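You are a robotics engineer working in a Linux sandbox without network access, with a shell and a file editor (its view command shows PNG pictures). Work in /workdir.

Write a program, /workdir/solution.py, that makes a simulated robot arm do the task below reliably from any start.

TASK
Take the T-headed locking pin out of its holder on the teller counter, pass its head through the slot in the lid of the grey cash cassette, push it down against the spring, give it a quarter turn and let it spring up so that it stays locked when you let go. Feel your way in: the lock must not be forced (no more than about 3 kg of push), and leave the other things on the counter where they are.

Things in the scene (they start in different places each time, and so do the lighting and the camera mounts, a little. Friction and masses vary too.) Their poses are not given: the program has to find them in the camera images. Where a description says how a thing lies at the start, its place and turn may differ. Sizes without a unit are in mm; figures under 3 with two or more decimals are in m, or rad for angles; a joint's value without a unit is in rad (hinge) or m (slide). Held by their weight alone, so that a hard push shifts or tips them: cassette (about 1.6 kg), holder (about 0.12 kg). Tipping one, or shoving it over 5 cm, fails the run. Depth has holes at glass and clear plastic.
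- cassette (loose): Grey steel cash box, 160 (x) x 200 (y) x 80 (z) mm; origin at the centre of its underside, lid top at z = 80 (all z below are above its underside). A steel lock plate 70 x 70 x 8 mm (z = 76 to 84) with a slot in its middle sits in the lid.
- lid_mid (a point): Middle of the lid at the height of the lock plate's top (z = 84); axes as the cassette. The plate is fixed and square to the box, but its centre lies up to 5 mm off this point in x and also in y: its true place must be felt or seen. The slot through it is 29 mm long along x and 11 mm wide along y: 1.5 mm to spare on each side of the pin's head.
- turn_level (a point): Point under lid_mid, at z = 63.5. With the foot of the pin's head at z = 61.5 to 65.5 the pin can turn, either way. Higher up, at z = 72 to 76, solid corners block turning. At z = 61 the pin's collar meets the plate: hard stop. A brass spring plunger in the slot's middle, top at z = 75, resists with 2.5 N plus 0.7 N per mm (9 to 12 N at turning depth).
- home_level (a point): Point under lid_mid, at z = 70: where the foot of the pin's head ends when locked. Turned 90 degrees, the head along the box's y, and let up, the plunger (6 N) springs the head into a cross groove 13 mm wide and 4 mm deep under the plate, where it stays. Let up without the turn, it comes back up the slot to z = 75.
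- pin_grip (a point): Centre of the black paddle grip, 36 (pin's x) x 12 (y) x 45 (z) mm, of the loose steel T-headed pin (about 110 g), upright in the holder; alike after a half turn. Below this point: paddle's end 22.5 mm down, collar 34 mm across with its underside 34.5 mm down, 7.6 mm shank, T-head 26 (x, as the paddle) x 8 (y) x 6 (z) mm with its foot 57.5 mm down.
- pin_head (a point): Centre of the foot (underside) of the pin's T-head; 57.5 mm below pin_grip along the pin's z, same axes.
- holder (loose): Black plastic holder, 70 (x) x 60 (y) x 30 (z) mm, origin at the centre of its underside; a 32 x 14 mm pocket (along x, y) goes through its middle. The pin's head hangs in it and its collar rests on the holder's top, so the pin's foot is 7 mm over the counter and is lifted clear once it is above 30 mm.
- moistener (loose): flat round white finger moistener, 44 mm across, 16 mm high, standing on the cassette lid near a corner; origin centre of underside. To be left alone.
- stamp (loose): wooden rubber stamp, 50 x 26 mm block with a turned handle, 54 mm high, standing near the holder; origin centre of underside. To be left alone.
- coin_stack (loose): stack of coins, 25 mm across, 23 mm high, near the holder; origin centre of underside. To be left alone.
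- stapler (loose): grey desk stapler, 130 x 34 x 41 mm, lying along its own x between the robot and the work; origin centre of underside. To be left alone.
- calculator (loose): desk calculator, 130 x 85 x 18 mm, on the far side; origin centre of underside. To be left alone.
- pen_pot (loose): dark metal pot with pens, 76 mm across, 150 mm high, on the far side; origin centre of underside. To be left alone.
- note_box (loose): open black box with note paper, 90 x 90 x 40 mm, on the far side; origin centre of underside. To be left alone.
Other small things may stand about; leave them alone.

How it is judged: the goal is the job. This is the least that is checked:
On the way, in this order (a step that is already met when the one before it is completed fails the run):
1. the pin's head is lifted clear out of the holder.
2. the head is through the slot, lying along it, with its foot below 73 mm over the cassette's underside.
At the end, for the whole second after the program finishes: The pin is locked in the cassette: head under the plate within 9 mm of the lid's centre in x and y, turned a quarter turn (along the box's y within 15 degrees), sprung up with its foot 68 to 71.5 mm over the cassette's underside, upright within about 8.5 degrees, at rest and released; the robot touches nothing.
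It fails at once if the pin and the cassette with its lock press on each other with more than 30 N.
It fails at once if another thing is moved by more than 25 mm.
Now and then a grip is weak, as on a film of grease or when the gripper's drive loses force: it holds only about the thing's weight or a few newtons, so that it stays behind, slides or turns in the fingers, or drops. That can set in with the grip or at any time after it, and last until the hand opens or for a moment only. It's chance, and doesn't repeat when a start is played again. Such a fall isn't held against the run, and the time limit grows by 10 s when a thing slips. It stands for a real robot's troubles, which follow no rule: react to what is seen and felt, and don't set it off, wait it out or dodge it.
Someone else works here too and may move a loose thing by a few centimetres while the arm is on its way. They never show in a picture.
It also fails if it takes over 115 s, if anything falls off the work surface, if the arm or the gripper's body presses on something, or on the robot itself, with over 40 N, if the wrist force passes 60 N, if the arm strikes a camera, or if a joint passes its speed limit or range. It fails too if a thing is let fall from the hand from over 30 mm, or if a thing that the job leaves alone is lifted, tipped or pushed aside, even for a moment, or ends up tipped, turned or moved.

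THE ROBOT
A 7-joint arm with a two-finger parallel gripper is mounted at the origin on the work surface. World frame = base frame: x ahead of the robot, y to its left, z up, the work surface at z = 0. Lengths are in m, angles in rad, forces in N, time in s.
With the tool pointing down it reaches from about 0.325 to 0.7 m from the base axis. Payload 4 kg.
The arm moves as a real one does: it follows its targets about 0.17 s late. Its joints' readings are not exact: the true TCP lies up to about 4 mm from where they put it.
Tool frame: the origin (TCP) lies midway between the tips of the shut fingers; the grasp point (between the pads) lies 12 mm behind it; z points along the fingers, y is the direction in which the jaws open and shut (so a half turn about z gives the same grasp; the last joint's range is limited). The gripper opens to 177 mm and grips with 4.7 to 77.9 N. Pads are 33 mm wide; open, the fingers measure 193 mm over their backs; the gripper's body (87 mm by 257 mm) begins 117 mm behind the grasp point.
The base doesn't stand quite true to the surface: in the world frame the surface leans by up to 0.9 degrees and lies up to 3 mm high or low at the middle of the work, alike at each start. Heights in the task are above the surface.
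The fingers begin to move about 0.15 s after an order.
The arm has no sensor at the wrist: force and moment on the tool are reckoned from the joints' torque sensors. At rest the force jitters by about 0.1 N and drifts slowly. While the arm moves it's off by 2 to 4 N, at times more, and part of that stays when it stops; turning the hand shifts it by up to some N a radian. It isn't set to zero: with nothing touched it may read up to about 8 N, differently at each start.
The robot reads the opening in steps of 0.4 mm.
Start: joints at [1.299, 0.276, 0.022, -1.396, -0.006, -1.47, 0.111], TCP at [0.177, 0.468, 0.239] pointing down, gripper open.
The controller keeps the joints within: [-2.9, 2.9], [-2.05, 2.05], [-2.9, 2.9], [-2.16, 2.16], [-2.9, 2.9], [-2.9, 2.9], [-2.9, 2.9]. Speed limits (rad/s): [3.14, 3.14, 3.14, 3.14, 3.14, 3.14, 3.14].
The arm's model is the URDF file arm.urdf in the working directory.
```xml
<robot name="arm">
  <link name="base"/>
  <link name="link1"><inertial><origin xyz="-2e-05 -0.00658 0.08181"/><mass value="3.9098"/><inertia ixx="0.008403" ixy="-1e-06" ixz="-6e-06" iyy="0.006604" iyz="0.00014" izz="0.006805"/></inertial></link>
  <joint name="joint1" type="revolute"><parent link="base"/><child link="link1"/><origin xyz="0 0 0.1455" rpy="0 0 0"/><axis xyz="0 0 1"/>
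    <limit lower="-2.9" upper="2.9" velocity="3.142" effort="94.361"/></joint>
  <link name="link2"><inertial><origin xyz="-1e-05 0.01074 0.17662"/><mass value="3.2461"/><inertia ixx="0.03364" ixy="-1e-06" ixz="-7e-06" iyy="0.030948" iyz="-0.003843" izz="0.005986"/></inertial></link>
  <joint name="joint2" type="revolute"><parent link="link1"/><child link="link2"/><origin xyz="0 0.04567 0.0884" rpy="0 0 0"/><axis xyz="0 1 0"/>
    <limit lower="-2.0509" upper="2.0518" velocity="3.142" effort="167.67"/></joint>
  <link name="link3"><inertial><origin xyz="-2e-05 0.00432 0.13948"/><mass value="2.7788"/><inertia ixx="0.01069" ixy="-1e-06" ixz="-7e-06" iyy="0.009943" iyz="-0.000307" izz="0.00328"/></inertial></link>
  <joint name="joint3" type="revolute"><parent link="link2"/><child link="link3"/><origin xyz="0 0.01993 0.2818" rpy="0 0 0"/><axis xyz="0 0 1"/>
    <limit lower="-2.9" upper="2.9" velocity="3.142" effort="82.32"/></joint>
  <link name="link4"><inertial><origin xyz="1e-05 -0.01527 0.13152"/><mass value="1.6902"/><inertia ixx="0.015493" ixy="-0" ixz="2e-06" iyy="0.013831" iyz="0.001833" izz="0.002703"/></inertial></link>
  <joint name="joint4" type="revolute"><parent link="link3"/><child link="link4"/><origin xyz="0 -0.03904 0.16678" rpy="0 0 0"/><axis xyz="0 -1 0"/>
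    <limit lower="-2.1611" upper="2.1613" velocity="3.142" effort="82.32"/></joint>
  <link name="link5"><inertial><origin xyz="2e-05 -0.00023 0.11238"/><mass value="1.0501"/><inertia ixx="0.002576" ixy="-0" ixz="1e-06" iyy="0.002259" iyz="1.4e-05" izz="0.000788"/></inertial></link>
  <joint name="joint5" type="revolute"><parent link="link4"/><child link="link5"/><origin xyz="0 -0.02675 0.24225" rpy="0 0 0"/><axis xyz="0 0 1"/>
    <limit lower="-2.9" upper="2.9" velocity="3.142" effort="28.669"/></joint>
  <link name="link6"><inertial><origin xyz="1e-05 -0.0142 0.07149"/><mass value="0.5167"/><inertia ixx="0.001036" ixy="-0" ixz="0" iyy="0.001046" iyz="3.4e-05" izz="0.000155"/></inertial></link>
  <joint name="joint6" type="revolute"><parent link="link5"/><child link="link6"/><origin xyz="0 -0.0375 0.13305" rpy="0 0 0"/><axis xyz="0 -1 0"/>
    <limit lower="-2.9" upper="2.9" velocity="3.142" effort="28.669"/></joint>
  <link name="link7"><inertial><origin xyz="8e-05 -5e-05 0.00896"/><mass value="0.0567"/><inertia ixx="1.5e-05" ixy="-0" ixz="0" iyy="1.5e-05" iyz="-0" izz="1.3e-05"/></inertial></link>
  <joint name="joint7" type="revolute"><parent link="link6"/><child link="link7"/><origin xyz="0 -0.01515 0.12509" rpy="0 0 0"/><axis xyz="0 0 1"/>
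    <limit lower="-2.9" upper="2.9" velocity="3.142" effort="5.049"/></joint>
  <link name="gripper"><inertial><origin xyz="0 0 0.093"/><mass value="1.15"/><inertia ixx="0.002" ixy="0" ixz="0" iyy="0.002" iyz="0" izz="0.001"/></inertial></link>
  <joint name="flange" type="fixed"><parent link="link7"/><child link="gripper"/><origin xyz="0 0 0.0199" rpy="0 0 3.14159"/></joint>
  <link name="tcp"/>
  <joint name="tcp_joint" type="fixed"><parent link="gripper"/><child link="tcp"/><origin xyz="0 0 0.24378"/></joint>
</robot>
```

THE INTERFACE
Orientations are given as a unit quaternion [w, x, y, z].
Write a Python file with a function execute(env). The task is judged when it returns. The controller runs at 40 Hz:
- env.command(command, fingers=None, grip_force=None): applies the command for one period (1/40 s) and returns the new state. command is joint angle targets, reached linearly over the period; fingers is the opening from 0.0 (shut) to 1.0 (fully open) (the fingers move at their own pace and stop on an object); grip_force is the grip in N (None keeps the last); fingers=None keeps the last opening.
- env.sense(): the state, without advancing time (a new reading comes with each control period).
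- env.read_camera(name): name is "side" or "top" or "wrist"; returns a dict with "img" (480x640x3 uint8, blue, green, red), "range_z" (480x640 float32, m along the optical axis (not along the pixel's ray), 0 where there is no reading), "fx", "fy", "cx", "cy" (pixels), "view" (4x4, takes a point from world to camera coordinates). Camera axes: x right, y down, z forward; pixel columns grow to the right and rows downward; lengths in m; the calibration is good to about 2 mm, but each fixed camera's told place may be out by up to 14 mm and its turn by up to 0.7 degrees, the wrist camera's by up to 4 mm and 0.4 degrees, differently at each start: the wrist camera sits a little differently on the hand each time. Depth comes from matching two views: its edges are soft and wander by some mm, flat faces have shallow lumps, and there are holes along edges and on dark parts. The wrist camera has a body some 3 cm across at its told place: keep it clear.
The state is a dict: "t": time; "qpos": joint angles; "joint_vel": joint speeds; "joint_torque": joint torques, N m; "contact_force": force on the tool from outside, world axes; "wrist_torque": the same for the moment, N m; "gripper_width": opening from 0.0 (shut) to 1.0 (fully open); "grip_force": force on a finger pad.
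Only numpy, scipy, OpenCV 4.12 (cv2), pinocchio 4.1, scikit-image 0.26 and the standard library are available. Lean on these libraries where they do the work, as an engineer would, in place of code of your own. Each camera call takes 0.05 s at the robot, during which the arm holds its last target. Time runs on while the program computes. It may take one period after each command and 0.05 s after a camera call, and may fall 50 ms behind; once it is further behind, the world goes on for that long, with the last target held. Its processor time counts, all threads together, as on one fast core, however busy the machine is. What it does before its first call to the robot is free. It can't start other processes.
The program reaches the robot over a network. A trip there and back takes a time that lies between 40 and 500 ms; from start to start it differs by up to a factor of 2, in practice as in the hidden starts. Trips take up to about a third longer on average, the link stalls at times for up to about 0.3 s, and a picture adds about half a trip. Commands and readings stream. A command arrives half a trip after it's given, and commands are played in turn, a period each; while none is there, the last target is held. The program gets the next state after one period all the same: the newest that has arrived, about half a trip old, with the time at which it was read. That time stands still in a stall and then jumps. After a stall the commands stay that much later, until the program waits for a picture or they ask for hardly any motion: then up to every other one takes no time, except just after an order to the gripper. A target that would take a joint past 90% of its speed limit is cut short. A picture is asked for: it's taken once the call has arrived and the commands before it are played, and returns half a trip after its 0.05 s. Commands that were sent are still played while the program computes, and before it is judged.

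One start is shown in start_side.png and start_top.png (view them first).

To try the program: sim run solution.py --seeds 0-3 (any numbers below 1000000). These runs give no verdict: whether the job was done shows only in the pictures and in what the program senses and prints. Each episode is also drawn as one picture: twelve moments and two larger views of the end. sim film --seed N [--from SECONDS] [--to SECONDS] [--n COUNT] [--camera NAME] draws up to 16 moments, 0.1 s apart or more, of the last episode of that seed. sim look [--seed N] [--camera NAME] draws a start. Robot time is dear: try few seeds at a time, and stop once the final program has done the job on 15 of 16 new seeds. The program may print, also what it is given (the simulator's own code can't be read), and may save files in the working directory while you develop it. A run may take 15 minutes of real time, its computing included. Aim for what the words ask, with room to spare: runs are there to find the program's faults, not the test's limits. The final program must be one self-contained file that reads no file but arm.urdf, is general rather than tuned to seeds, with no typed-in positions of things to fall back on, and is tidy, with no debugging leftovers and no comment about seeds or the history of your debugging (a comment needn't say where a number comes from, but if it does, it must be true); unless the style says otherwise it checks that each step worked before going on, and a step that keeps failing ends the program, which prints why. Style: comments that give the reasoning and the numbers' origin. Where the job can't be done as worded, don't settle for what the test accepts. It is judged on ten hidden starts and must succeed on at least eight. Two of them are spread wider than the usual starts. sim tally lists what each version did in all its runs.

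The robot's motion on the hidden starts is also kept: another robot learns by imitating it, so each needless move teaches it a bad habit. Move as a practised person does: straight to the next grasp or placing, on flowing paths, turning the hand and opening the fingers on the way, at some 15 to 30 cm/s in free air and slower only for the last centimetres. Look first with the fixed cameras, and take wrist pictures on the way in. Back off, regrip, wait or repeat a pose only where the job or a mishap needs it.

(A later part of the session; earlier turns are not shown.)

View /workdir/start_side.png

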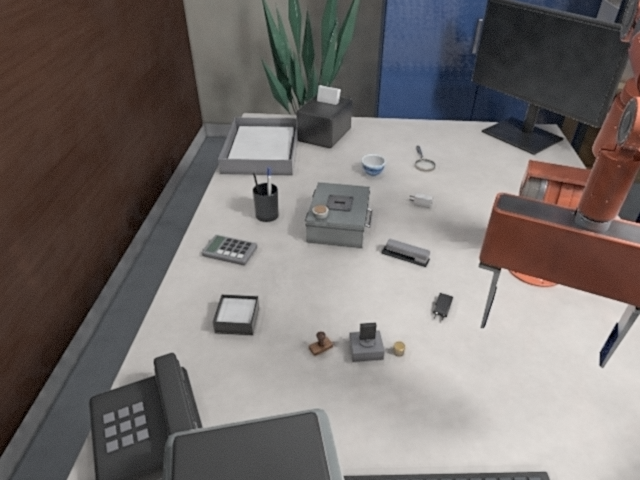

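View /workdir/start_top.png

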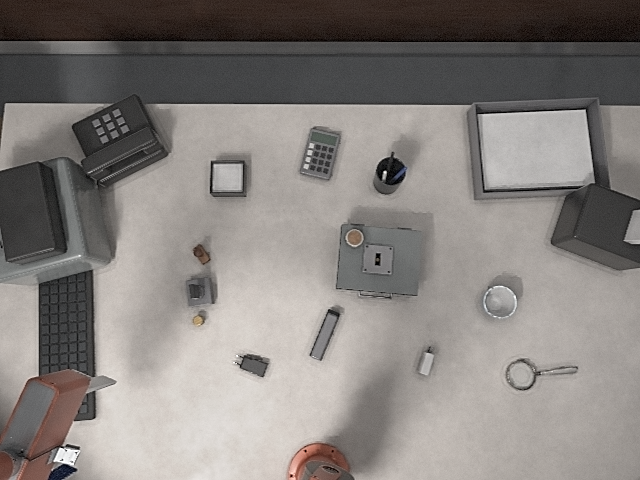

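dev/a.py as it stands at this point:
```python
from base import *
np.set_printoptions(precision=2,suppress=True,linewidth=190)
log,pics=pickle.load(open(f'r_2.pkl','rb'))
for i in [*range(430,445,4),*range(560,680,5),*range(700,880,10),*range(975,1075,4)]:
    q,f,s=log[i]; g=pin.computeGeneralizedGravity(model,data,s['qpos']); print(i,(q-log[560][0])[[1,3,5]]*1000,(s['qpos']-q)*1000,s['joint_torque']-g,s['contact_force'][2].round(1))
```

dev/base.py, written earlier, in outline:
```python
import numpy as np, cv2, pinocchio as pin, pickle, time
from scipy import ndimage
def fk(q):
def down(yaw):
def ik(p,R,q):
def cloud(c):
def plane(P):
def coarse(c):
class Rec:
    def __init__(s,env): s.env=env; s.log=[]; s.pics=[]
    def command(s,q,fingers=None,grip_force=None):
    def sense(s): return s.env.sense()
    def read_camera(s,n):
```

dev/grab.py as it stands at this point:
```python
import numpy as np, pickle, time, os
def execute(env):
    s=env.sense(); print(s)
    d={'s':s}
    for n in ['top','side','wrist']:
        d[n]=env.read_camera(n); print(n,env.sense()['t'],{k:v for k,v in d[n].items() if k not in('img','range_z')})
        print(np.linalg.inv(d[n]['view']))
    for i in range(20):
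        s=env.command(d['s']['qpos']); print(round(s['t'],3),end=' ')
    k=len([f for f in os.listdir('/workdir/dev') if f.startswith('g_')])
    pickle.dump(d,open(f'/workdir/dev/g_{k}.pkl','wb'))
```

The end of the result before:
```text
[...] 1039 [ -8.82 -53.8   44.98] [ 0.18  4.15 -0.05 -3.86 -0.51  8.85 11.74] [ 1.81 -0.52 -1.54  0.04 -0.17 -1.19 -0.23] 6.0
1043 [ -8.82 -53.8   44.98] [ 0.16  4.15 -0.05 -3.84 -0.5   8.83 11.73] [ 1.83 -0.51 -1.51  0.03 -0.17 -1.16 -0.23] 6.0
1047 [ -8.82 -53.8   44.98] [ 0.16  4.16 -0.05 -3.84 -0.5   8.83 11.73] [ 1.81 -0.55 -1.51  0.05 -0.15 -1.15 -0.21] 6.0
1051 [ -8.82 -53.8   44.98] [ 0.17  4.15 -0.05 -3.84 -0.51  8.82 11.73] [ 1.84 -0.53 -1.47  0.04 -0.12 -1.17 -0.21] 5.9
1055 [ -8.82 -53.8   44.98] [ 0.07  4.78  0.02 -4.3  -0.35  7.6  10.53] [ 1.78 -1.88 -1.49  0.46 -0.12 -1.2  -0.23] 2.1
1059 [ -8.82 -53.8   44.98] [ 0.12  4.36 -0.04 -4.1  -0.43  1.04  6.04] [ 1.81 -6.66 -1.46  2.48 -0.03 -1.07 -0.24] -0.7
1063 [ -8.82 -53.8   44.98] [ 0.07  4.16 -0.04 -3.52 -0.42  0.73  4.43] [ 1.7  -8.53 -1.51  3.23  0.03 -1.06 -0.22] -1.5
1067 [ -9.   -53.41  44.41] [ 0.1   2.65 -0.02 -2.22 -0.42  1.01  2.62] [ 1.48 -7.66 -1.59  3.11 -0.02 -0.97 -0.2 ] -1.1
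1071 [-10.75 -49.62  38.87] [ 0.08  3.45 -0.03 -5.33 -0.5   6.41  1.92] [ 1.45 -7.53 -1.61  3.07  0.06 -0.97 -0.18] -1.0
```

```bash
cd /workdir; cat > solution.py <<'E'
"""Take the T-headed pin from its holder and lock it in the cash cassette.

The top camera gives rough places. One wrist picture on the way in to the pin and one on the
way in to the lock give exact ones, relative to the fingers, so that the errors of the joint
readings and of the camera mounts drop out. The push into the lock is made by feel.

Frames are 4x4 matrices in the world, z up from the counter unless said otherwise:
  pin     origin at the foot of the head, x along the head and the paddle
  plate   origin in the middle of the lock plate's top, x along the slot
  held    the pin's frame, given in the tool frame
"""
import os

import cv2
import numpy as np
import pinocchio
from scipy import ndimage
from scipy.optimize import least_squares
from scipy.spatial.transform import Rotation

cv2.setNumThreads(1)  # every thread's time counts against the robot's clock

MM = 1e-3
DT = 1 / 40

# The things, from the task's description.
PIN_LENGTH = 80 * MM      # foot to paddle's top: 57.5 + 22.5
COLLAR_TOP = 27.2 * MM    # over the foot: 23 to its underside, 4.2 thick in the wrist depth
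HOLDER_TOP = 30 * MM
PIN_FOOT_IN_HOLDER = 7 * MM
LID_TOP = 80 * MM
PLATE_TOP = 84 * MM
# Levels of the pin's foot in the lock, relative to the plate's top.
PLUNGER_LEVEL = 75 * MM - PLATE_TOP
HOME_LEVEL = 70 * MM - PLATE_TOP
TURN_LEVEL = 63 * MM - PLATE_TOP  # low in the 61.5 to 65.5 window, as a slip can only raise it

# The gripper. The faces of its fingers were measured in the wrist camera's depth.
FULL_OPENING = 177 * MM
FINGER_FRONT = 17 * MM    # tool x of the faces that look at the camera
PAD_LENGTH = 75 * MM
GRIP_FORCE = 40.0         # the push is 12 N at most, so this holds even with a friction of 0.2
GRASP_OPENING = 50 * MM   # clears the 34 mm collar by 8 mm a side
RELEASE_OPENING = 32 * MM  # 10 mm a side off the paddle, and well short of the moistener
# The fingertips stop just over the collar: the pads then cover the whole paddle, and the
# spring can't drive the pin further up the fingers than this.
TIP_GAP = 2.5 * MM

# Motion.
FREE_SPEED = 0.28
NEAR_SPEED = 0.10
TURN_SPEED = 1.3          # rad/s
TRAVEL_HEIGHT = 0.17      # of the fingertips: over the pen pot (150), the tallest thing near
LEAST_REACH = 0.35        # the arm reaches no nearer than 0.325 with the tool down
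LOOK_OVER_PIN = 30 * MM   # fingertips over the paddle for the wrist picture
LOOK_OVER_PLATE = 45 * MM  # foot over the plate: as far as the pin can slide and still be held

# Feel. Against a hard stop the arm gives way like a spring of 6 to 9 N/mm (measured on the
# plate). News of a contact is half a second old before the arm can answer it, so the push is
# bounded by how far the target may run ahead of the measured position.
PUSH_LEAD = 2.8 * MM
BLOCKED_FORCE = 8.0       # over the spring's; twice the force reading's error in motion
TRIES = 4


class Mishap(Exception):
    """A step did not work, and the job may be taken up again from a fresh look."""


class Failure(Exception):
    """The job can't be done."""


# ---------------------------------------------------------------------------------- geometry

def frame(position=(0, 0, 0), rotation=np.eye(3)):
    T = np.eye(4)
    T[:3, :3], T[:3, 3] = rotation, position
    return T


def shift(x=0.0, y=0.0, z=0.0):
    return frame((x, y, z))


def spin(axis, angle):
    return frame(rotation=Rotation.from_euler(axis, angle).as_matrix())


def apply(T, points):
    return points @ T[:3, :3].T + T[:3, 3]


def yaw_of(T):
    return np.arctan2(T[1, 0], T[0, 0])


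def bearing_of(point):
    return np.arctan2(point[1], point[0])


def nearest_angle(angle, reference, period):
    return reference + (angle - reference + period / 2) % period - period / 2


def at_height(T, z):
    return frame((T[0, 3], T[1, 3], z), T[:3, :3])


def distance(A, B):
    """Distance over the counter between two frames."""
    return np.linalg.norm(A[:2, 3] - B[:2, 3])


inv = np.linalg.inv
DOWN = spin("x", np.pi)  # a tool that points down, its camera on the +x side
GRASP = shift(z=COLLAR_TOP + TIP_GAP) @ DOWN  # the tool in the pin's frame


# ------------------------------------------------------------------------------------ vision

class Picture:
    """One camera frame: `pose` places the camera, `cloud()` gives a point for each pixel."""

    def __init__(self, shot):
        self.pose = inv(shot["view"])
        self.focal = np.array([shot["fx"], shot["fy"]])
        self.centre = np.array([shot["cx"], shot["cy"]])
        # Holes take the nearest reading, so that dark faces stay in one piece.
        self.valid = shot["range_z"] > 0
        source = ndimage.distance_transform_edt(~self.valid, return_distances=False,
                                                return_indices=True)
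        self.depth = shot["range_z"][tuple(source)]
        v, u = np.indices(self.depth.shape)
        rays = np.stack([(u - shot["cx"]) / shot["fx"], (v - shot["cy"]) / shot["fy"],
                         np.ones(u.shape)], -1)
        self.points = (rays * self.depth[..., None]).astype(np.float32)
        # On a log scale an edge is as strong in the shade as in the light.
        grey = cv2.cvtColor(shot["img"], cv2.COLOR_BGR2GRAY).astype(np.float32)
        self.tone = cv2.GaussianBlur(np.log(grey + 12), (0, 0), 0.7)

    def cloud(self, origin=np.eye(4)):
        return cv2.transform(self.points, (inv(origin) @ self.pose)[:3])

    def sample(self, image, points):
        """The image's values at some world points, and those points' depths."""
        local = apply(inv(self.pose), points)
        uv = (local[..., :2] / local[..., 2:] * self.focal + self.centre).astype(np.float32)
        values = cv2.remap(image, uv.reshape(-1, uv.shape[-2], 2), None, cv2.INTER_LINEAR,
                           borderMode=cv2.BORDER_REPLICATE)
        return values.reshape(uv.shape[:-1]), local[..., 2]

    def counter(self):
        """A frame that lies in the counter's surface as this picture sees it."""
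        P = self.cloud()[::5, ::5].reshape(-1, 3).astype(float)
        P = P[(np.abs(P[:, 2]) < 0.035) & (np.hypot(P[:, 0], P[:, 1]) < 0.85)]
        if len(P) < 300:
            raise Mishap("the counter is not in view")
        A = np.c_[P[:, :2], np.ones(len(P))]
        plane = np.array([0, 0, np.median(P[:, 2])])
        for band in (15 * MM, 8 * MM, 5 * MM, 3 * MM):
            on = np.abs(A @ plane - P[:, 2]) < band
            plane = np.linalg.lstsq(A[on], P[on, 2], rcond=None)[0]
        return frame((0, 0, plane[2]), Rotation.from_rotvec([plane[1], -plane[0], 0]).as_matrix())


def patches(mask, cloud, opening):
    """The mask's parts as rectangles: centre, length, width, direction of the length, points.

    The opening, in pixels, takes off the fringe that the depth has along every edge."""
    mask = cv2.morphologyEx(mask.astype(np.uint8), cv2.MORPH_OPEN, np.ones((opening, opening)))
    labels, _ = ndimage.label(mask)
    for label, box in enumerate(ndimage.find_objects(labels), 1):
        points = cloud[box][labels[box] == label]
        centre, (length, width), degrees = cv2.minAreaRect(points[:, :2].copy())
        if length < width:
            length, width, degrees = width, length, degrees + 90
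        yield np.array(centre), length, width, np.radians(degrees), points


def line(start, end, normal):
    """A straight edge of a model, given in mm, as points and their normals."""
    count = int(np.linalg.norm(np.subtract(end, start)) / 1.5)
    return np.linspace(start, end, count) * MM, np.tile(normal, (count, 1))


def arc(centre, radius, first=0, last=337.5):
    """A round level edge of a model, given in mm and degrees."""
    angles = np.radians(np.linspace(first, last, 16))
    normals = np.c_[np.cos(angles), np.sin(angles), np.zeros(16)]
    return (centre + radius * normals) * MM, normals


def rectangle(half_x, half_y, z):
    return ([line((s * half_x, 1 - half_y, z), (s * half_x, half_y - 1, z), (1, 0, 0))
             for s in (1, -1)]
            + [line((1 - half_x, s * half_y, z), (half_x - 1, s * half_y, z), (0, 1, 0))
               for s in (1, -1)])


# The held pin hides the slot, so the plate is placed by its rim and its four screws (measured
# in wrist pictures). The rim on the camera's side is left out: the wall below doubles it.
PLATE_EDGES = rectangle(35, 35, 0)[1:] + [arc((x, y, 0), 2.75)
                                          for x in (29, -29) for y in (29, -29)]
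PIN_EDGES = rectangle(18, 6, 79.5) + [arc((0, 0, COLLAR_TOP / MM), 17, first, first + 125)
                                      for first in (27.5, 207.5)]
HOLDER_EDGES = rectangle(34.5, 29.5, 30) + rectangle(16, 7, 30)


def fit_edges(picture, edges, guess, hidden_by):
    """Slide and turn a model in its plane until its edges lie on the colour picture's.

    Depth edges wander by a millimetre or two; colour edges are good to a fraction of one. Each
    edge counts by its mean contrast, of either sign, since the lighting decides which side is
    the brighter. Points with something more than `hidden_by` in front of them are left out."""
    points, normals = (np.vstack(part) for part in zip(*edges))
    owner = np.repeat(np.arange(len(edges)), [len(edge[0]) for edge in edges])
    nearest, depth = picture.sample(cv2.erode(picture.depth, np.ones((3, 3))), apply(guess, points))
    seen = nearest > depth - hidden_by
    if seen.mean() < 0.3:
        raise Mishap("too little of the thing is in view")
    points, normals, owner = points[seen], normals[seen], owner[seen]
    member = (owner[:, None] == np.unique(owner)).astype(np.float32)
    counts = member.sum(0)

    best = np.zeros(3)
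    span = 3 * MM * np.array([1, 1, 1 / np.hypot(points[:, 0], points[:, 1]).max()])
    for steps in (9, 5, 5, 5):
        grid = np.stack(np.meshgrid(*np.linspace(-span, span, steps).T), -1).reshape(-1, 3) + best
        turns = guess[:3, :3] @ Rotation.from_euler("z", grid[:, 2:]).as_matrix()
        places = apply(guess, grid * [1, 1, 0])
        outer, inner = (picture.sample(picture.tone, (points + side * normals)
                                       @ turns.transpose(0, 2, 1) + places[:, None])[0]
                        for side in (0.6 * MM, -0.6 * MM))
        contrast = np.abs(np.clip(outer - inner, -0.5, 0.5) @ member) / counts
        winner = np.argmax(np.sqrt(contrast + 0.01) @ np.sqrt(counts))
        best, span = grid[winner], span * 1.8 / (steps - 1)
    return frame(places[winner], turns[winner])


def facing_out(counter, centre, height, direction):
    """A frame on the counter with x along a line, taken the way that points away from the base.

    The last joint is then within a quarter turn of the middle of its range."""
    yaw = nearest_angle(direction, bearing_of(centre), np.pi)
    return counter @ shift(*centre, height) @ spin("z", yaw)


def survey(picture):
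    """Rough frames of the pin and of the plate from a fixed camera; None for one not seen."""
    counter = picture.counter()
    cloud = picture.cloud(counter)
    height, reach = cloud[..., 2], np.hypot(cloud[..., 0], cloud[..., 1])
    near = (reach > 0.25) & (reach < 0.8) & (cloud[..., 0] > 0.1)

    plate, least = None, 50 * MM
    lid = near & (height > 0.068) & (height < 0.105)  # with the plate and the moistener on it
    for centre, length, width, direction, _ in patches(lid, cloud, 9):
        misfit = abs(length - 0.2) + abs(width - 0.16)
        if misfit < least:
            plate, least = facing_out(counter, centre, PLATE_TOP, direction + np.pi / 2), misfit

    # From afar the paddle is a speck; what marks it is the holder's top all round it.
    pin, most = None, 0.9
    for centre, length, _, _, _ in patches(near & (height > 0.06), cloud, 2):
        if not 15 * MM < length < 55 * MM:
            continue
        around = cloud[(np.abs(cloud[..., :2] - centre) < 0.06).all(-1)]
        level, tall = np.abs(around[:, 2] - HOLDER_TOP) < 9 * MM, around[:, 2] > 0.06
        for direction in np.radians(np.arange(0, 180, 3)):
            x, y, _ = np.abs(apply(inv(shift(*centre) @ spin("z", direction)), around)).T / MM
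            inside, paddle = (x < 35) & (y < 30), (x < 18) & (y < 6)
            margin = (x < 45) & (y < 40) & ~inside
            if min(paddle.sum(), margin.sum()) > 10:
                score = (level[inside & ~paddle].mean() - level[margin].mean()
                         + tall[paddle].mean())
                if score > most:
                    pin, most = facing_out(counter, centre, PIN_FOOT_IN_HOLDER, direction), score
    return pin, plate


def camera_error(points, opening):
    """How far the wrist camera's readings are shifted, in the tool frame, judged by the fingers.

    The fingers' inner faces give y, their front faces x, and the top end of a pad z."""
    x, y, z = points[(points[..., 2] < -0.02) & (points[..., 2] > -0.12)].T
    inner = (z < -PAD_LENGTH - 7 * MM) & (x < 10 * MM)
    error_y = (np.median(y[inner & (y > 0)]) + np.median(y[inner & (y < 0)])) / 2
    out = np.abs(y - error_y) - opening / 2  # the pad is 3 mm thick, then comes the finger
    error_x = np.median(x[(x > 10 * MM) & (out > 4.5 * MM) & (out < 6.5 * MM)]) - FINGER_FRONT
    pad_end = ((np.abs(z + PAD_LENGTH) < 7 * MM) & (np.abs(x) < 10 * MM) & (y < 0)
               & (out > 1 * MM) & (out < 2.2 * MM))
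    error = np.array([error_x, error_y, np.median(z[pad_end]) + PAD_LENGTH])
    if not np.abs(error).max() < 8 * MM:  # twice what the mount may be out
        raise Failure("the fingers are not where the wrist camera should see them")
    return error


def find_upright_pin(picture, expected, slack):
    """The frame of a standing pin whose foot is within `slack` of the expected height."""
    counter = picture.counter()
    cloud = picture.cloud(counter)
    expected = inv(counter) @ expected
    top = np.abs(cloud[..., 2] - expected[2, 3] - PIN_LENGTH) < slack
    found = [(np.linalg.norm(centre - expected[:2, 3]), centre, direction, points)
             for centre, length, width, direction, points in patches(top, cloud, 5)
             if abs(length - 36 * MM) < 9 * MM and abs(width - 12 * MM) < 6 * MM]
    if not found:
        return None
    _, centre, direction, points = min(found, key=lambda candidate: candidate[0])
    guess = (counter @ shift(*centre, np.median(points[:, 2]) - PIN_LENGTH)
             @ spin("z", nearest_angle(direction, yaw_of(expected), np.pi)))
    return fit_edges(picture, PIN_EDGES, guess, hidden_by=0.07)


def find_plate(picture, expected):
    """The plate's frame: the square that stands 4 mm proud of the lid."""
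    counter = picture.counter()
    cloud = picture.cloud(counter)
    height = cv2.medianBlur(cloud[..., 2].copy(), 5)
    lid = height[np.abs(height - LID_TOP) < 3 * MM]
    if len(lid) < 3000:
        return None
    proud = np.abs(height - np.median(lid) - 4.5 * MM) < 2.5 * MM
    for centre, length, width, direction, points in patches(proud, cloud, 7):
        if abs(length - 71 * MM) < 6 * MM and abs(width - 71 * MM) < 6 * MM:
            guess = (counter @ shift(*centre, np.median(points[:, 2]))
                     @ spin("z", nearest_angle(direction, yaw_of(expected), np.pi / 2)))
            return fit_edges(picture, PLATE_EDGES, guess, hidden_by=12 * MM)
    return None


def find_held_pin(picture, tool):
    """The pin's frame in the tool frame, from the paddle's top and front between the pads.

    The pads leave it three ways to slip: along tool x, along tool z, and by tilting about y."""
    cloud = picture.cloud(tool)
    x, y, z = np.moveaxis(cloud, -1, 0)
    between = picture.valid & (np.abs(y) < 3 * MM) & (np.abs(x) < 0.04) & (z > -0.07) & (z < 0.02)
    points = cloud[between].astype(float)
    middle = points[np.abs(points[:, 0]) < 10 * MM]
    if len(middle) < 60:
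        return None

    def pin_at(top_x, top_z, tilt):
        return shift(top_x, 0, top_z) @ spin("y", tilt) @ shift(z=PIN_LENGTH) @ DOWN

    def misfit(values, points):
        x, _, z = apply(inv(pin_at(*values)), points).T
        return np.maximum(x - 18 * MM, z - PIN_LENGTH)

    values = np.array([0, np.median(middle[:, 2]), 0])
    for _ in range(3):
        # The depth rounds off the corner between the two faces and smears their far ends.
        x, _, z = apply(inv(pin_at(*values)), points).T / MM
        faces = ((np.abs(x) < 13) & (z > 70)) | ((x > 8) & (z > 52) & (z < 74))
        if faces.sum() < 60:
            return None
        values = least_squares(misfit, values, args=(points[faces],), loss="soft_l1",
                               f_scale=0.4 * MM, x_scale=[MM, MM, 0.03]).x
    print("   held", np.round(values * [1000, 1000, 57.3], 2), faces.sum())  # DEV
    return pin_at(*values)


# ------------------------------------------------------------------------------------ the arm

class Arm:
    """Streams tool poses to the robot and keeps the newest state."""

    def __init__(self, env):
        urdf = os.path.join(os.path.dirname(os.path.abspath(__file__)), "arm.urdf")
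        self.model = pinocchio.buildModelFromUrdf(urdf if os.path.exists(urdf) else "arm.urdf")
        self.data = self.model.createData()
        self.tcp = self.model.getFrameId("tcp")
        self.env = env
        self.state = env.sense()
        self.joints = np.array(self.state["qpos"], float)
        self.target = self.forward(self.joints)
        self.order = None

    def forward(self, joints):
        pinocchio.framesForwardKinematics(self.model, self.data, np.asarray(joints, float))
        return self.data.oMf[self.tcp].homogeneous.copy()

    def inverse(self, tool, joints):
        """Joint angles near the given ones for a tool pose, or None if it is out of reach."""
        for _ in range(30):
            now = self.forward(joints)
            error = np.r_[tool[:3, 3] - now[:3, 3], pinocchio.log3(tool[:3, :3] @ now[:3, :3].T)]
            if np.abs(error).max() < 1e-5:
                within = np.abs(joints) < self.model.upperPositionLimit - 0.02
                return joints if within.all() else None
            J = pinocchio.computeFrameJacobian(self.model, self.data, joints, self.tcp,
                                               pinocchio.LOCAL_WORLD_ALIGNED)
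            J[:, 2] = 0  # six joints are enough; with the third still, the elbow stays up
            joints = joints + J.T @ np.linalg.solve(J @ J.T + 1e-5 * np.eye(6), error)
        return None

    @property
    def tool(self):
        return self.forward(self.state["qpos"])

    @property
    def opening(self):
        return self.state["gripper_width"] * FULL_OPENING

    def fingers(self, opening):
        """Order an opening; the order goes out with the next step."""
        self.order = opening / FULL_OPENING

    def step(self, tool):
        joints = self.inverse(tool, self.joints)
        if joints is None:
            raise Failure(f"the arm can't reach {np.round(tool[:3, 3], 3)}")
        self.joints, self.target = joints, tool
        self.state = self.env.command(joints, fingers=self.order,
                                      grip_force=None if self.order is None else GRIP_FORCE)
        self.order = None

    def wait_for(self, condition, seconds):
        for _ in range(round(seconds / DT)):
            if condition():
                return True
            self.step(self.target)
        return condition()

    def move(self, *legs, blend=0.5, about=np.eye(4), stop=None):
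        """Run through legs of (tool pose, speed) in one flowing move; False if `stop` ended it.

        The legs are straight for the frame `about`, which rides on the tool. A moving average
        over `blend` seconds rounds the corners and eases the start and the end, an early one
        included."""
        start = self.target @ about
        path = [np.r_[start[:3, 3], 0, 0, 0]]
        for tool, speed in legs:
            goal = tool @ about
            end = np.r_[goal[:3, 3], pinocchio.log3(goal[:3, :3] @ start[:3, :3].T)]
            change = end - path[-1]
            seconds = max(np.linalg.norm(change[:3]) / speed,
                          np.linalg.norm(change[3:]) / TURN_SPEED)
            path.extend(np.linspace(path[-1], end, int(seconds / DT) + 2)[1:])
        weights = np.hanning(round(blend / DT) + 2)[1:-1]
        path, last, completed, tick = np.array(path), len(path) - 1, True, 1
        while tick < last + len(weights):
            recent = path[np.clip(tick - np.arange(len(weights)), 0, last)]
            now = np.average(recent, axis=0, weights=weights)
            self.step(frame(now[:3], pinocchio.exp3(now[3:]) @ start[:3, :3]) @ inv(about))
            if completed and stop and stop():
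                last, completed = min(last, tick), False
            tick += 1
        return completed

    def route(self, goal, height, rise=None):
        """Legs to a goal over the things on the counter: up, straight across, and down."""
        start = self.target if rise is None else rise
        legs = [] if rise is None else [(rise, 0.18)]
        a, b = start[:3, 3], goal[:3, 3]
        length = max(distance(start, goal), 1e-6)
        # Climb and descend on a 45 degree slope, so that the path is one arch.
        stations = {min(max(height - a[2], 0) / length, 0.5): height,
                    max(1 - max(height - b[2], 0) / length, 0.5): height}
        if a[2] >= height:
            del stations[0.0]
        # A line that passes too near the base is bent outward.
        nearest = -np.dot(a[:2], (b - a)[:2]) / length ** 2
        if 0.1 < nearest < 0.9 and np.linalg.norm((a + nearest * (b - a))[:2]) < LEAST_REACH:
            stations[nearest] = max(height, a[2] + nearest * (b[2] - a[2]))
        turn = pinocchio.log3(goal[:3, :3] @ start[:3, :3].T)
        for share, z in sorted(stations.items()):
            place = (a + share * (b - a))[:2]
            place *= max(1, LEAST_REACH / np.linalg.norm(place))
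            legs.append((frame((*place, z), pinocchio.exp3(share * turn) @ start[:3, :3]),
                         FREE_SPEED))
        return legs + [(goal, 0.18)]

    def picture(self, name):
        shot = self.env.read_camera(name)
        self.state = self.env.sense()
        return Picture(shot)


# ------------------------------------------------------------------------------------ the job

class Job:
    def __init__(self, env):
        self.arm = Arm(env)
        self.mount = None         # the wrist camera in the tool frame, as it is told
        self.mount_error = None
        self.pin = self.plate = None
        self.held = inv(GRASP)

    def say(self, text):
        print(f"{self.arm.state['t']:5.1f} s  {text}")

    def look(self):
        """A wrist picture with the camera's mount put right, and the tool's pose in it."""
        picture = self.arm.picture("wrist")
        tool = picture.pose @ inv(self.mount)
        if self.mount_error is None:
            self.mount_error = camera_error(picture.cloud(tool), self.arm.opening)
            print("   cam", np.round(self.mount_error * 1000, 2))  # DEV
        picture.pose = tool @ shift(*-self.mount_error) @ self.mount
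        return picture, tool

    def pin_lost(self):
        return self.arm.opening < 8 * MM  # the fingers have shut past the 12 mm paddle

    def foot(self):
        """The measured place of the pin's foot in the plate's frame."""
        return (inv(self.plate) @ self.arm.tool @ self.held)[:3, 3]

    def tool_for(self, level, turn=0.0):
        """The tool pose that holds the pin on the lock's axis with its foot at a level."""
        return self.plate @ shift(z=level) @ spin("z", turn) @ inv(self.held)

    def find_things(self):
        # The arm is still at rest, so the joint readings and this picture belong together.
        self.mount = inv(self.arm.tool) @ inv(self.arm.env.read_camera("wrist")["view"])
        for camera in ("top", "side", "top", "side"):
            pin, plate = survey(self.arm.picture(camera))
            self.pin = pin if self.pin is None else self.pin
            self.plate = plate if self.plate is None else self.plate
            if self.pin is not None and self.plate is not None:
                return
        raise Failure("the fixed cameras don't show the pin in its holder and the cassette")

    def look_at_pin(self):
        """Come in over the standing pin and place it exactly."""
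        arm = self.arm
        arm.fingers(GRASP_OPENING)
        for attempt in range(TRIES):
            over = self.pin @ shift(z=PIN_LENGTH + LOOK_OVER_PIN) @ DOWN
            if distance(arm.target, over) > 0.1:
                arm.move(*arm.route(over, TRAVEL_HEIGHT), blend=0.6)
            else:
                arm.move((over, NEAR_SPEED))
            pin = find_upright_pin(self.look()[0], self.pin, 4 * MM)
            if pin is None:
                # A finger may hide a pin that was moved: the camera sees more from further back.
                self.pin = self.pin @ shift(x=-30 * MM * (attempt + 1) * (-1) ** attempt)
                continue
            print("   pin off", np.round((inv(self.pin) @ pin)[:3, 3] * 1000, 1), np.round(np.degrees(yaw_of(inv(self.pin) @ pin)), 1), pin[:3, 3].round(3))  # DEV
            self.pin = pin
            if distance(over, pin) < 45 * MM:
                return
        raise Mishap("the pin is not standing where it was")

    def grasp(self):
        """Come down on the standing pin and shut the fingers on its paddle."""
        arm = self.arm
        lined_up = self.pin @ shift(z=PIN_LENGTH + 8 * MM) @ DOWN
        rest = arm.state["contact_force"][2]
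        if not arm.move((lined_up, NEAR_SPEED), (self.pin @ GRASP, NEAR_SPEED), blend=0.4,
                        stop=lambda: arm.state["contact_force"][2] - rest > 12):
            raise Mishap("the fingers met something on the way down")
        # The fingers start 0.15 s after the order, about when the lagging arm arrives.
        arm.wait_for(lambda: arm.tool[2, 3] - arm.target[2, 3] < 5 * MM, 1.0)
        arm.fingers(0.0)
        arm.wait_for(lambda: arm.state["grip_force"] > 3 and arm.opening < 15 * MM, 1.5)
        if abs(arm.opening - 12 * MM) > 3 * MM:
            raise Mishap(f"the fingers shut to {arm.opening / MM:.0f} mm, not on the paddle")
        self.held = inv(GRASP)
        self.say("pin gripped")

    def carry(self):
        """Draw the pin straight out of its holder and bring it over the lock."""
        arm = self.arm
        over = self.tool_for(LOOK_OVER_PLATE)
        # The head is out after 23 mm and over the stamp after 47; the rest is for the corner.
        clear = self.pin @ shift(z=80 * MM) @ GRASP
        if not arm.move(*arm.route(over, over[2, 3] + 15 * MM, rise=clear), stop=self.pin_lost):
            raise Mishap("the pin slipped out of the fingers")

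    def look_at_held_pin(self, picture, tool):
        held = None if self.pin_lost() else find_held_pin(picture, tool)
        if held is None:
            raise Mishap("the pin slipped out of the fingers")
        # The paddle is too short to show a tilt of a degree or two, and it was gripped square.
        if abs(held[0, 2]) < np.radians(3):
            front = held @ shift(z=63 * MM)  # the middle of the measured part of its front
            held = frame(front[:3, 3] + [0, 0, 63 * MM], DOWN[:3, :3])
        self.held = held

    def look_at_lock(self):
        """Place the plate and the pin's head in one and the same picture."""
        for attempt in range(TRIES):
            picture, tool = self.look()
            self.look_at_held_pin(picture, tool)
            plate = find_plate(picture, self.plate)
            if plate is None:
                # The fingers hide a corner of the plate; from further back all of it shows.
                self.plate = self.plate @ shift(x=-25 * MM)
            else:
                print("   plate off", np.round((inv(self.plate) @ plate)[:3, 3] * 1000, 1), np.round(np.degrees(yaw_of(inv(self.plate) @ plate)), 1), plate[:3, 3].round(4))  # DEV
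                self.plate = plate
                if distance(tool, plate) < 45 * MM:
                    return
            self.arm.move((self.tool_for(LOOK_OVER_PLATE), NEAR_SPEED))
        raise Failure("the lock plate can't be made out")

    def push(self):
        """Feel the pin down to turning depth; False if it meets more than the spring."""
        arm = self.arm
        level = (inv(self.plate) @ arm.target @ self.held)[2, 3]
        speed, lowest, idle, peak = 0.0, np.inf, 0.0, 0.0  # DEV peak
        while True:
            x, y, z = self.foot()
            force = arm.state["contact_force"][2]
            if z > 1.5 * MM:  # nothing is touched yet: follow the reading's drift
                self.free_force += 0.3 * (force - self.free_force)
            spring = 2.5 + 0.7 * (PLUNGER_LEVEL - z) / MM if z < PLUNGER_LEVEL + MM else 0.0
            lowest, idle = (z, 0.0) if z < lowest - 0.2 * MM else (lowest, idle + DT)
            if self.pin_lost():
                raise Mishap("the pin slipped out of the fingers")
            if force - self.free_force > spring + BLOCKED_FORCE or idle > 2.0:
                return False
            if z < TURN_LEVEL + 1.2 * MM:
                return True
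            # The spring holds the arm about 1 mm short of its target.
            floor = max(min(z, 0) - PUSH_LEAD, TURN_LEVEL - 1 * MM)
            if z > 0 and np.hypot(x, y) > 1 * MM + z / 4:
                floor = 2 * MM  # joint friction still holds the head off the slot's middle
            speed += 0.3 * (np.clip((level - floor) / 0.12, 0, 0.025) - speed)
            level -= speed * DT
            arm.step(self.tool_for(level))

    def insert(self):
        """Bring the head through the slot and down to where it can turn."""
        arm = self.arm
        for _ in range(TRIES):
            self.look_at_lock()
            self.free_force = arm.state["contact_force"][2]
            arm.move((self.tool_for(18 * MM), NEAR_SPEED), (self.tool_for(4 * MM), 0.04), blend=0.4)
            for _ in range(TRIES):
                went = self.push()
                # The pin may have slid in the fingers, and turning it in the slot would force it.
                self.look_at_held_pin(*self.look())
                depth = self.foot()[2]
                print("   foot", went, np.round(self.foot() * 1000, 2), arm.state["contact_force"][2] - self.free_force)  # DEV
                if depth < TURN_LEVEL + 1.8 * MM:
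                    self.say(f"head through the slot, foot at {(depth + PLATE_TOP) / MM:.1f} mm")
                    return
                if not went:
                    break
            self.say("the head is held up; lifting it to look again")
            arm.move((self.tool_for(20 * MM), 0.05))
        raise Failure("the head does not go through the slot")

    def turn_and_let_go(self):
        arm = self.arm
        level = (inv(self.plate) @ arm.target @ self.held)[2, 3]
        quarter = np.copysign(np.pi / 2, arm.joints[6])  # back towards the last joint's middle
        arm.move((self.tool_for(level, quarter), NEAR_SPEED), blend=0.4, about=self.held)

        def turned():
            return abs(yaw_of(inv(self.plate) @ arm.tool @ self.held) - quarter) < np.radians(8)

        if not arm.wait_for(turned, 1.5):
            raise Failure("the pin does not turn")
        # Joint friction leaves the arm 3 to 4 mm behind on the way back up, so this target
        # lets the head into its groove without pulling on the lid.
        arm.move((self.tool_for(HOME_LEVEL + 2.5 * MM, quarter), 0.025), blend=0.25)
        arm.wait_for(lambda: self.foot()[2] > HOME_LEVEL - 3.5 * MM, 0.6)
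        print("   up", np.round(self.foot() * 1000, 2), arm.state["contact_force"][2] - self.free_force)  # DEV
        arm.fingers(RELEASE_OPENING)
        if not arm.wait_for(lambda: arm.opening > 16 * MM, 1.5):
            raise Failure("the fingers do not open")
        self.pin = self.plate @ shift(z=HOME_LEVEL) @ spin("z", quarter)
        arm.move((self.pin @ shift(z=PIN_LENGTH + LOOK_OVER_PIN) @ DOWN, 0.15), blend=0.4)

    def check_locked(self):
        picture, _ = self.look()
        pin = find_upright_pin(picture, self.pin, 9 * MM)
        plate = find_plate(picture, self.plate)
        if pin is None:
            raise Mishap("the pin is not standing in the lock")
        print("   plate2", None if plate is None else np.round((inv(self.plate) @ plate)[:3, 3] * 1000, 2))  # DEV
        seat = inv(self.plate if plate is None else plate) @ pin
        turn = abs(np.degrees(nearest_angle(yaw_of(seat), 0, np.pi)))
        self.say(f"pin let go: foot at {(seat[2, 3] + PLATE_TOP) / MM:.1f} mm, turned {turn:.0f}"
                 f" degrees, {np.hypot(*seat[:2, 3]) / MM:.1f} mm off the slot's middle")
        if abs(seat[2, 3] - HOME_LEVEL) > 1.5 * MM or turn < 78:
            raise Mishap("the pin is not locked")

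    def run(self):
        self.find_things()
        rough = self.pin
        self.look_at_pin()
        # Most of a fixed camera's error is the same all over the counter.
        self.plate = shift(*(self.pin - rough)[:3, 3]) @ self.plate
        self.grasp()
        self.carry()
        self.insert()
        self.turn_and_let_go()
        self.check_locked()
        self.say("locked")


def execute(env):
    job = Job(env)
    try:
        job.run()
    except (Failure, Mishap) as reason:
        job.say(f"giving up: {reason}")
E
cat > dev/rec.py <<'E'
import sys; sys.path.insert(0,'/workdir/dev'); sys.path.insert(0,'/workdir')
from base import Rec
import solution
def execute(env):
    env=Rec(env)
    try: solution.execute(env)
    finally: env.save()
E
cd dev; cat > a.py <<'E'
import sys; sys.path.insert(0,'/workdir')
from solution import *
import pickle,time
np.set_printoptions(precision=4,suppress=True)
for k in range(3):
    log,pics=pickle.load(open(f'r_{k}.pkl','rb'))
    for n,i,s,c in pics:
        if n!='wrist':
            t=time.time(); o=survey(Picture(c)); print(n,[None if T is None else (T[:3,3],np.degrees(yaw_of(T)).round(1)) for T in o],time.time()-t)
class E: 
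    def sense(s): return log[0][2]
A=Arm(E()); X=inv(A.tool)@inv(pics[0][3]['view']); e=None
for j,(n,i,s,c) in enumerate(pics):
    if j<2: continue
    t=time.time(); p=Picture(c); tool=p.pose@inv(X)
    if e is None: e=camera_error(p.cloud(tool),s['gripper_width']*.177); print(e)
    p.pose=tool@shift(*-e)@X
    if j==2: print(find_upright_pin(p,o[0],.004)[:3,3])
    if 3<j<10: find_held_pin(p,tool)
    if j>5: T=find_plate(p,o[1]); print(None if T is None else T[:3,3])
    if j==10: print(inv(T)@find_upright_pin(p,T@shift(z=HOME_LEVEL)@spin('z',1.57),.009))
    print(j,time.time()-t)
E
python3 a.py
```

```text
top [(array([ 0.459 , -0.2944,  0.0179]), np.float64(-36.0)), (array([0.5222, 0.2732, 0.096 ]), np.float64(-21.9))] 0.076324462890625
side [None, (array([0.5289, 0.2792, 0.077 ]), np.float64(-22.9))] 0.057259559631347656
top [(array([0.5832, 0.1672, 0.0044]), np.float64(-6.0)), (array([ 0.5577, -0.123 ,  0.0786]), np.float64(25.3))] 0.07607841491699219
side [(array([0.567 , 0.5713, 0.0009]), np.float64(-0.0)), (array([ 0.5656, -0.1512,  0.0794]), np.float64(24.3))] 0.03898882865905762
top [(array([0.4078, 0.2467, 0.0108]), np.float64(-21.0)), (array([ 0.5073, -0.303 ,  0.0905]), np.float64(3.9))] 0.06867337226867676
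[ 0.0006  0.0008 -0.0017]
[0.4111 0.2594 0.0109]
2 0.03734111785888672
3 0.02400493621826172
   held [  1.07 -48.9   -1.45] 688
4 0.030190229415893555
   held [  1.22 -48.96  -0.95] 815
5 0.02981400489807129
   held [  1.18 -48.85  -0.9 ] 794
[ 0.5066 -0.2862  0.087 ]
6 0.04794144630432129
   held [  1.36 -48.91  -0.99] 816
[ 0.5065 -0.2863  0.087 ]
7 0.04885554313659668
   held [  1.14 -48.99  -1.42] 738
[ 0.5066 -0.2865  0.087 ]
8 0.0454103946685791
   held [  1.13 -48.9   -1.21] 819
[ 0.5063 -0.2867  0.087 ]
9 0.04633927345275879
[ 0.5067 -0.2865  0.087 ]
[[ 0.0215 -0.9998  0.      0.0008]
 [ 0.9998  0.0215  0.     -0.0001]
 [-0.      0.      1.     -0.0145]
 [ 0.      0.      0.      1.    ]]
10 0.05134892463684082
```

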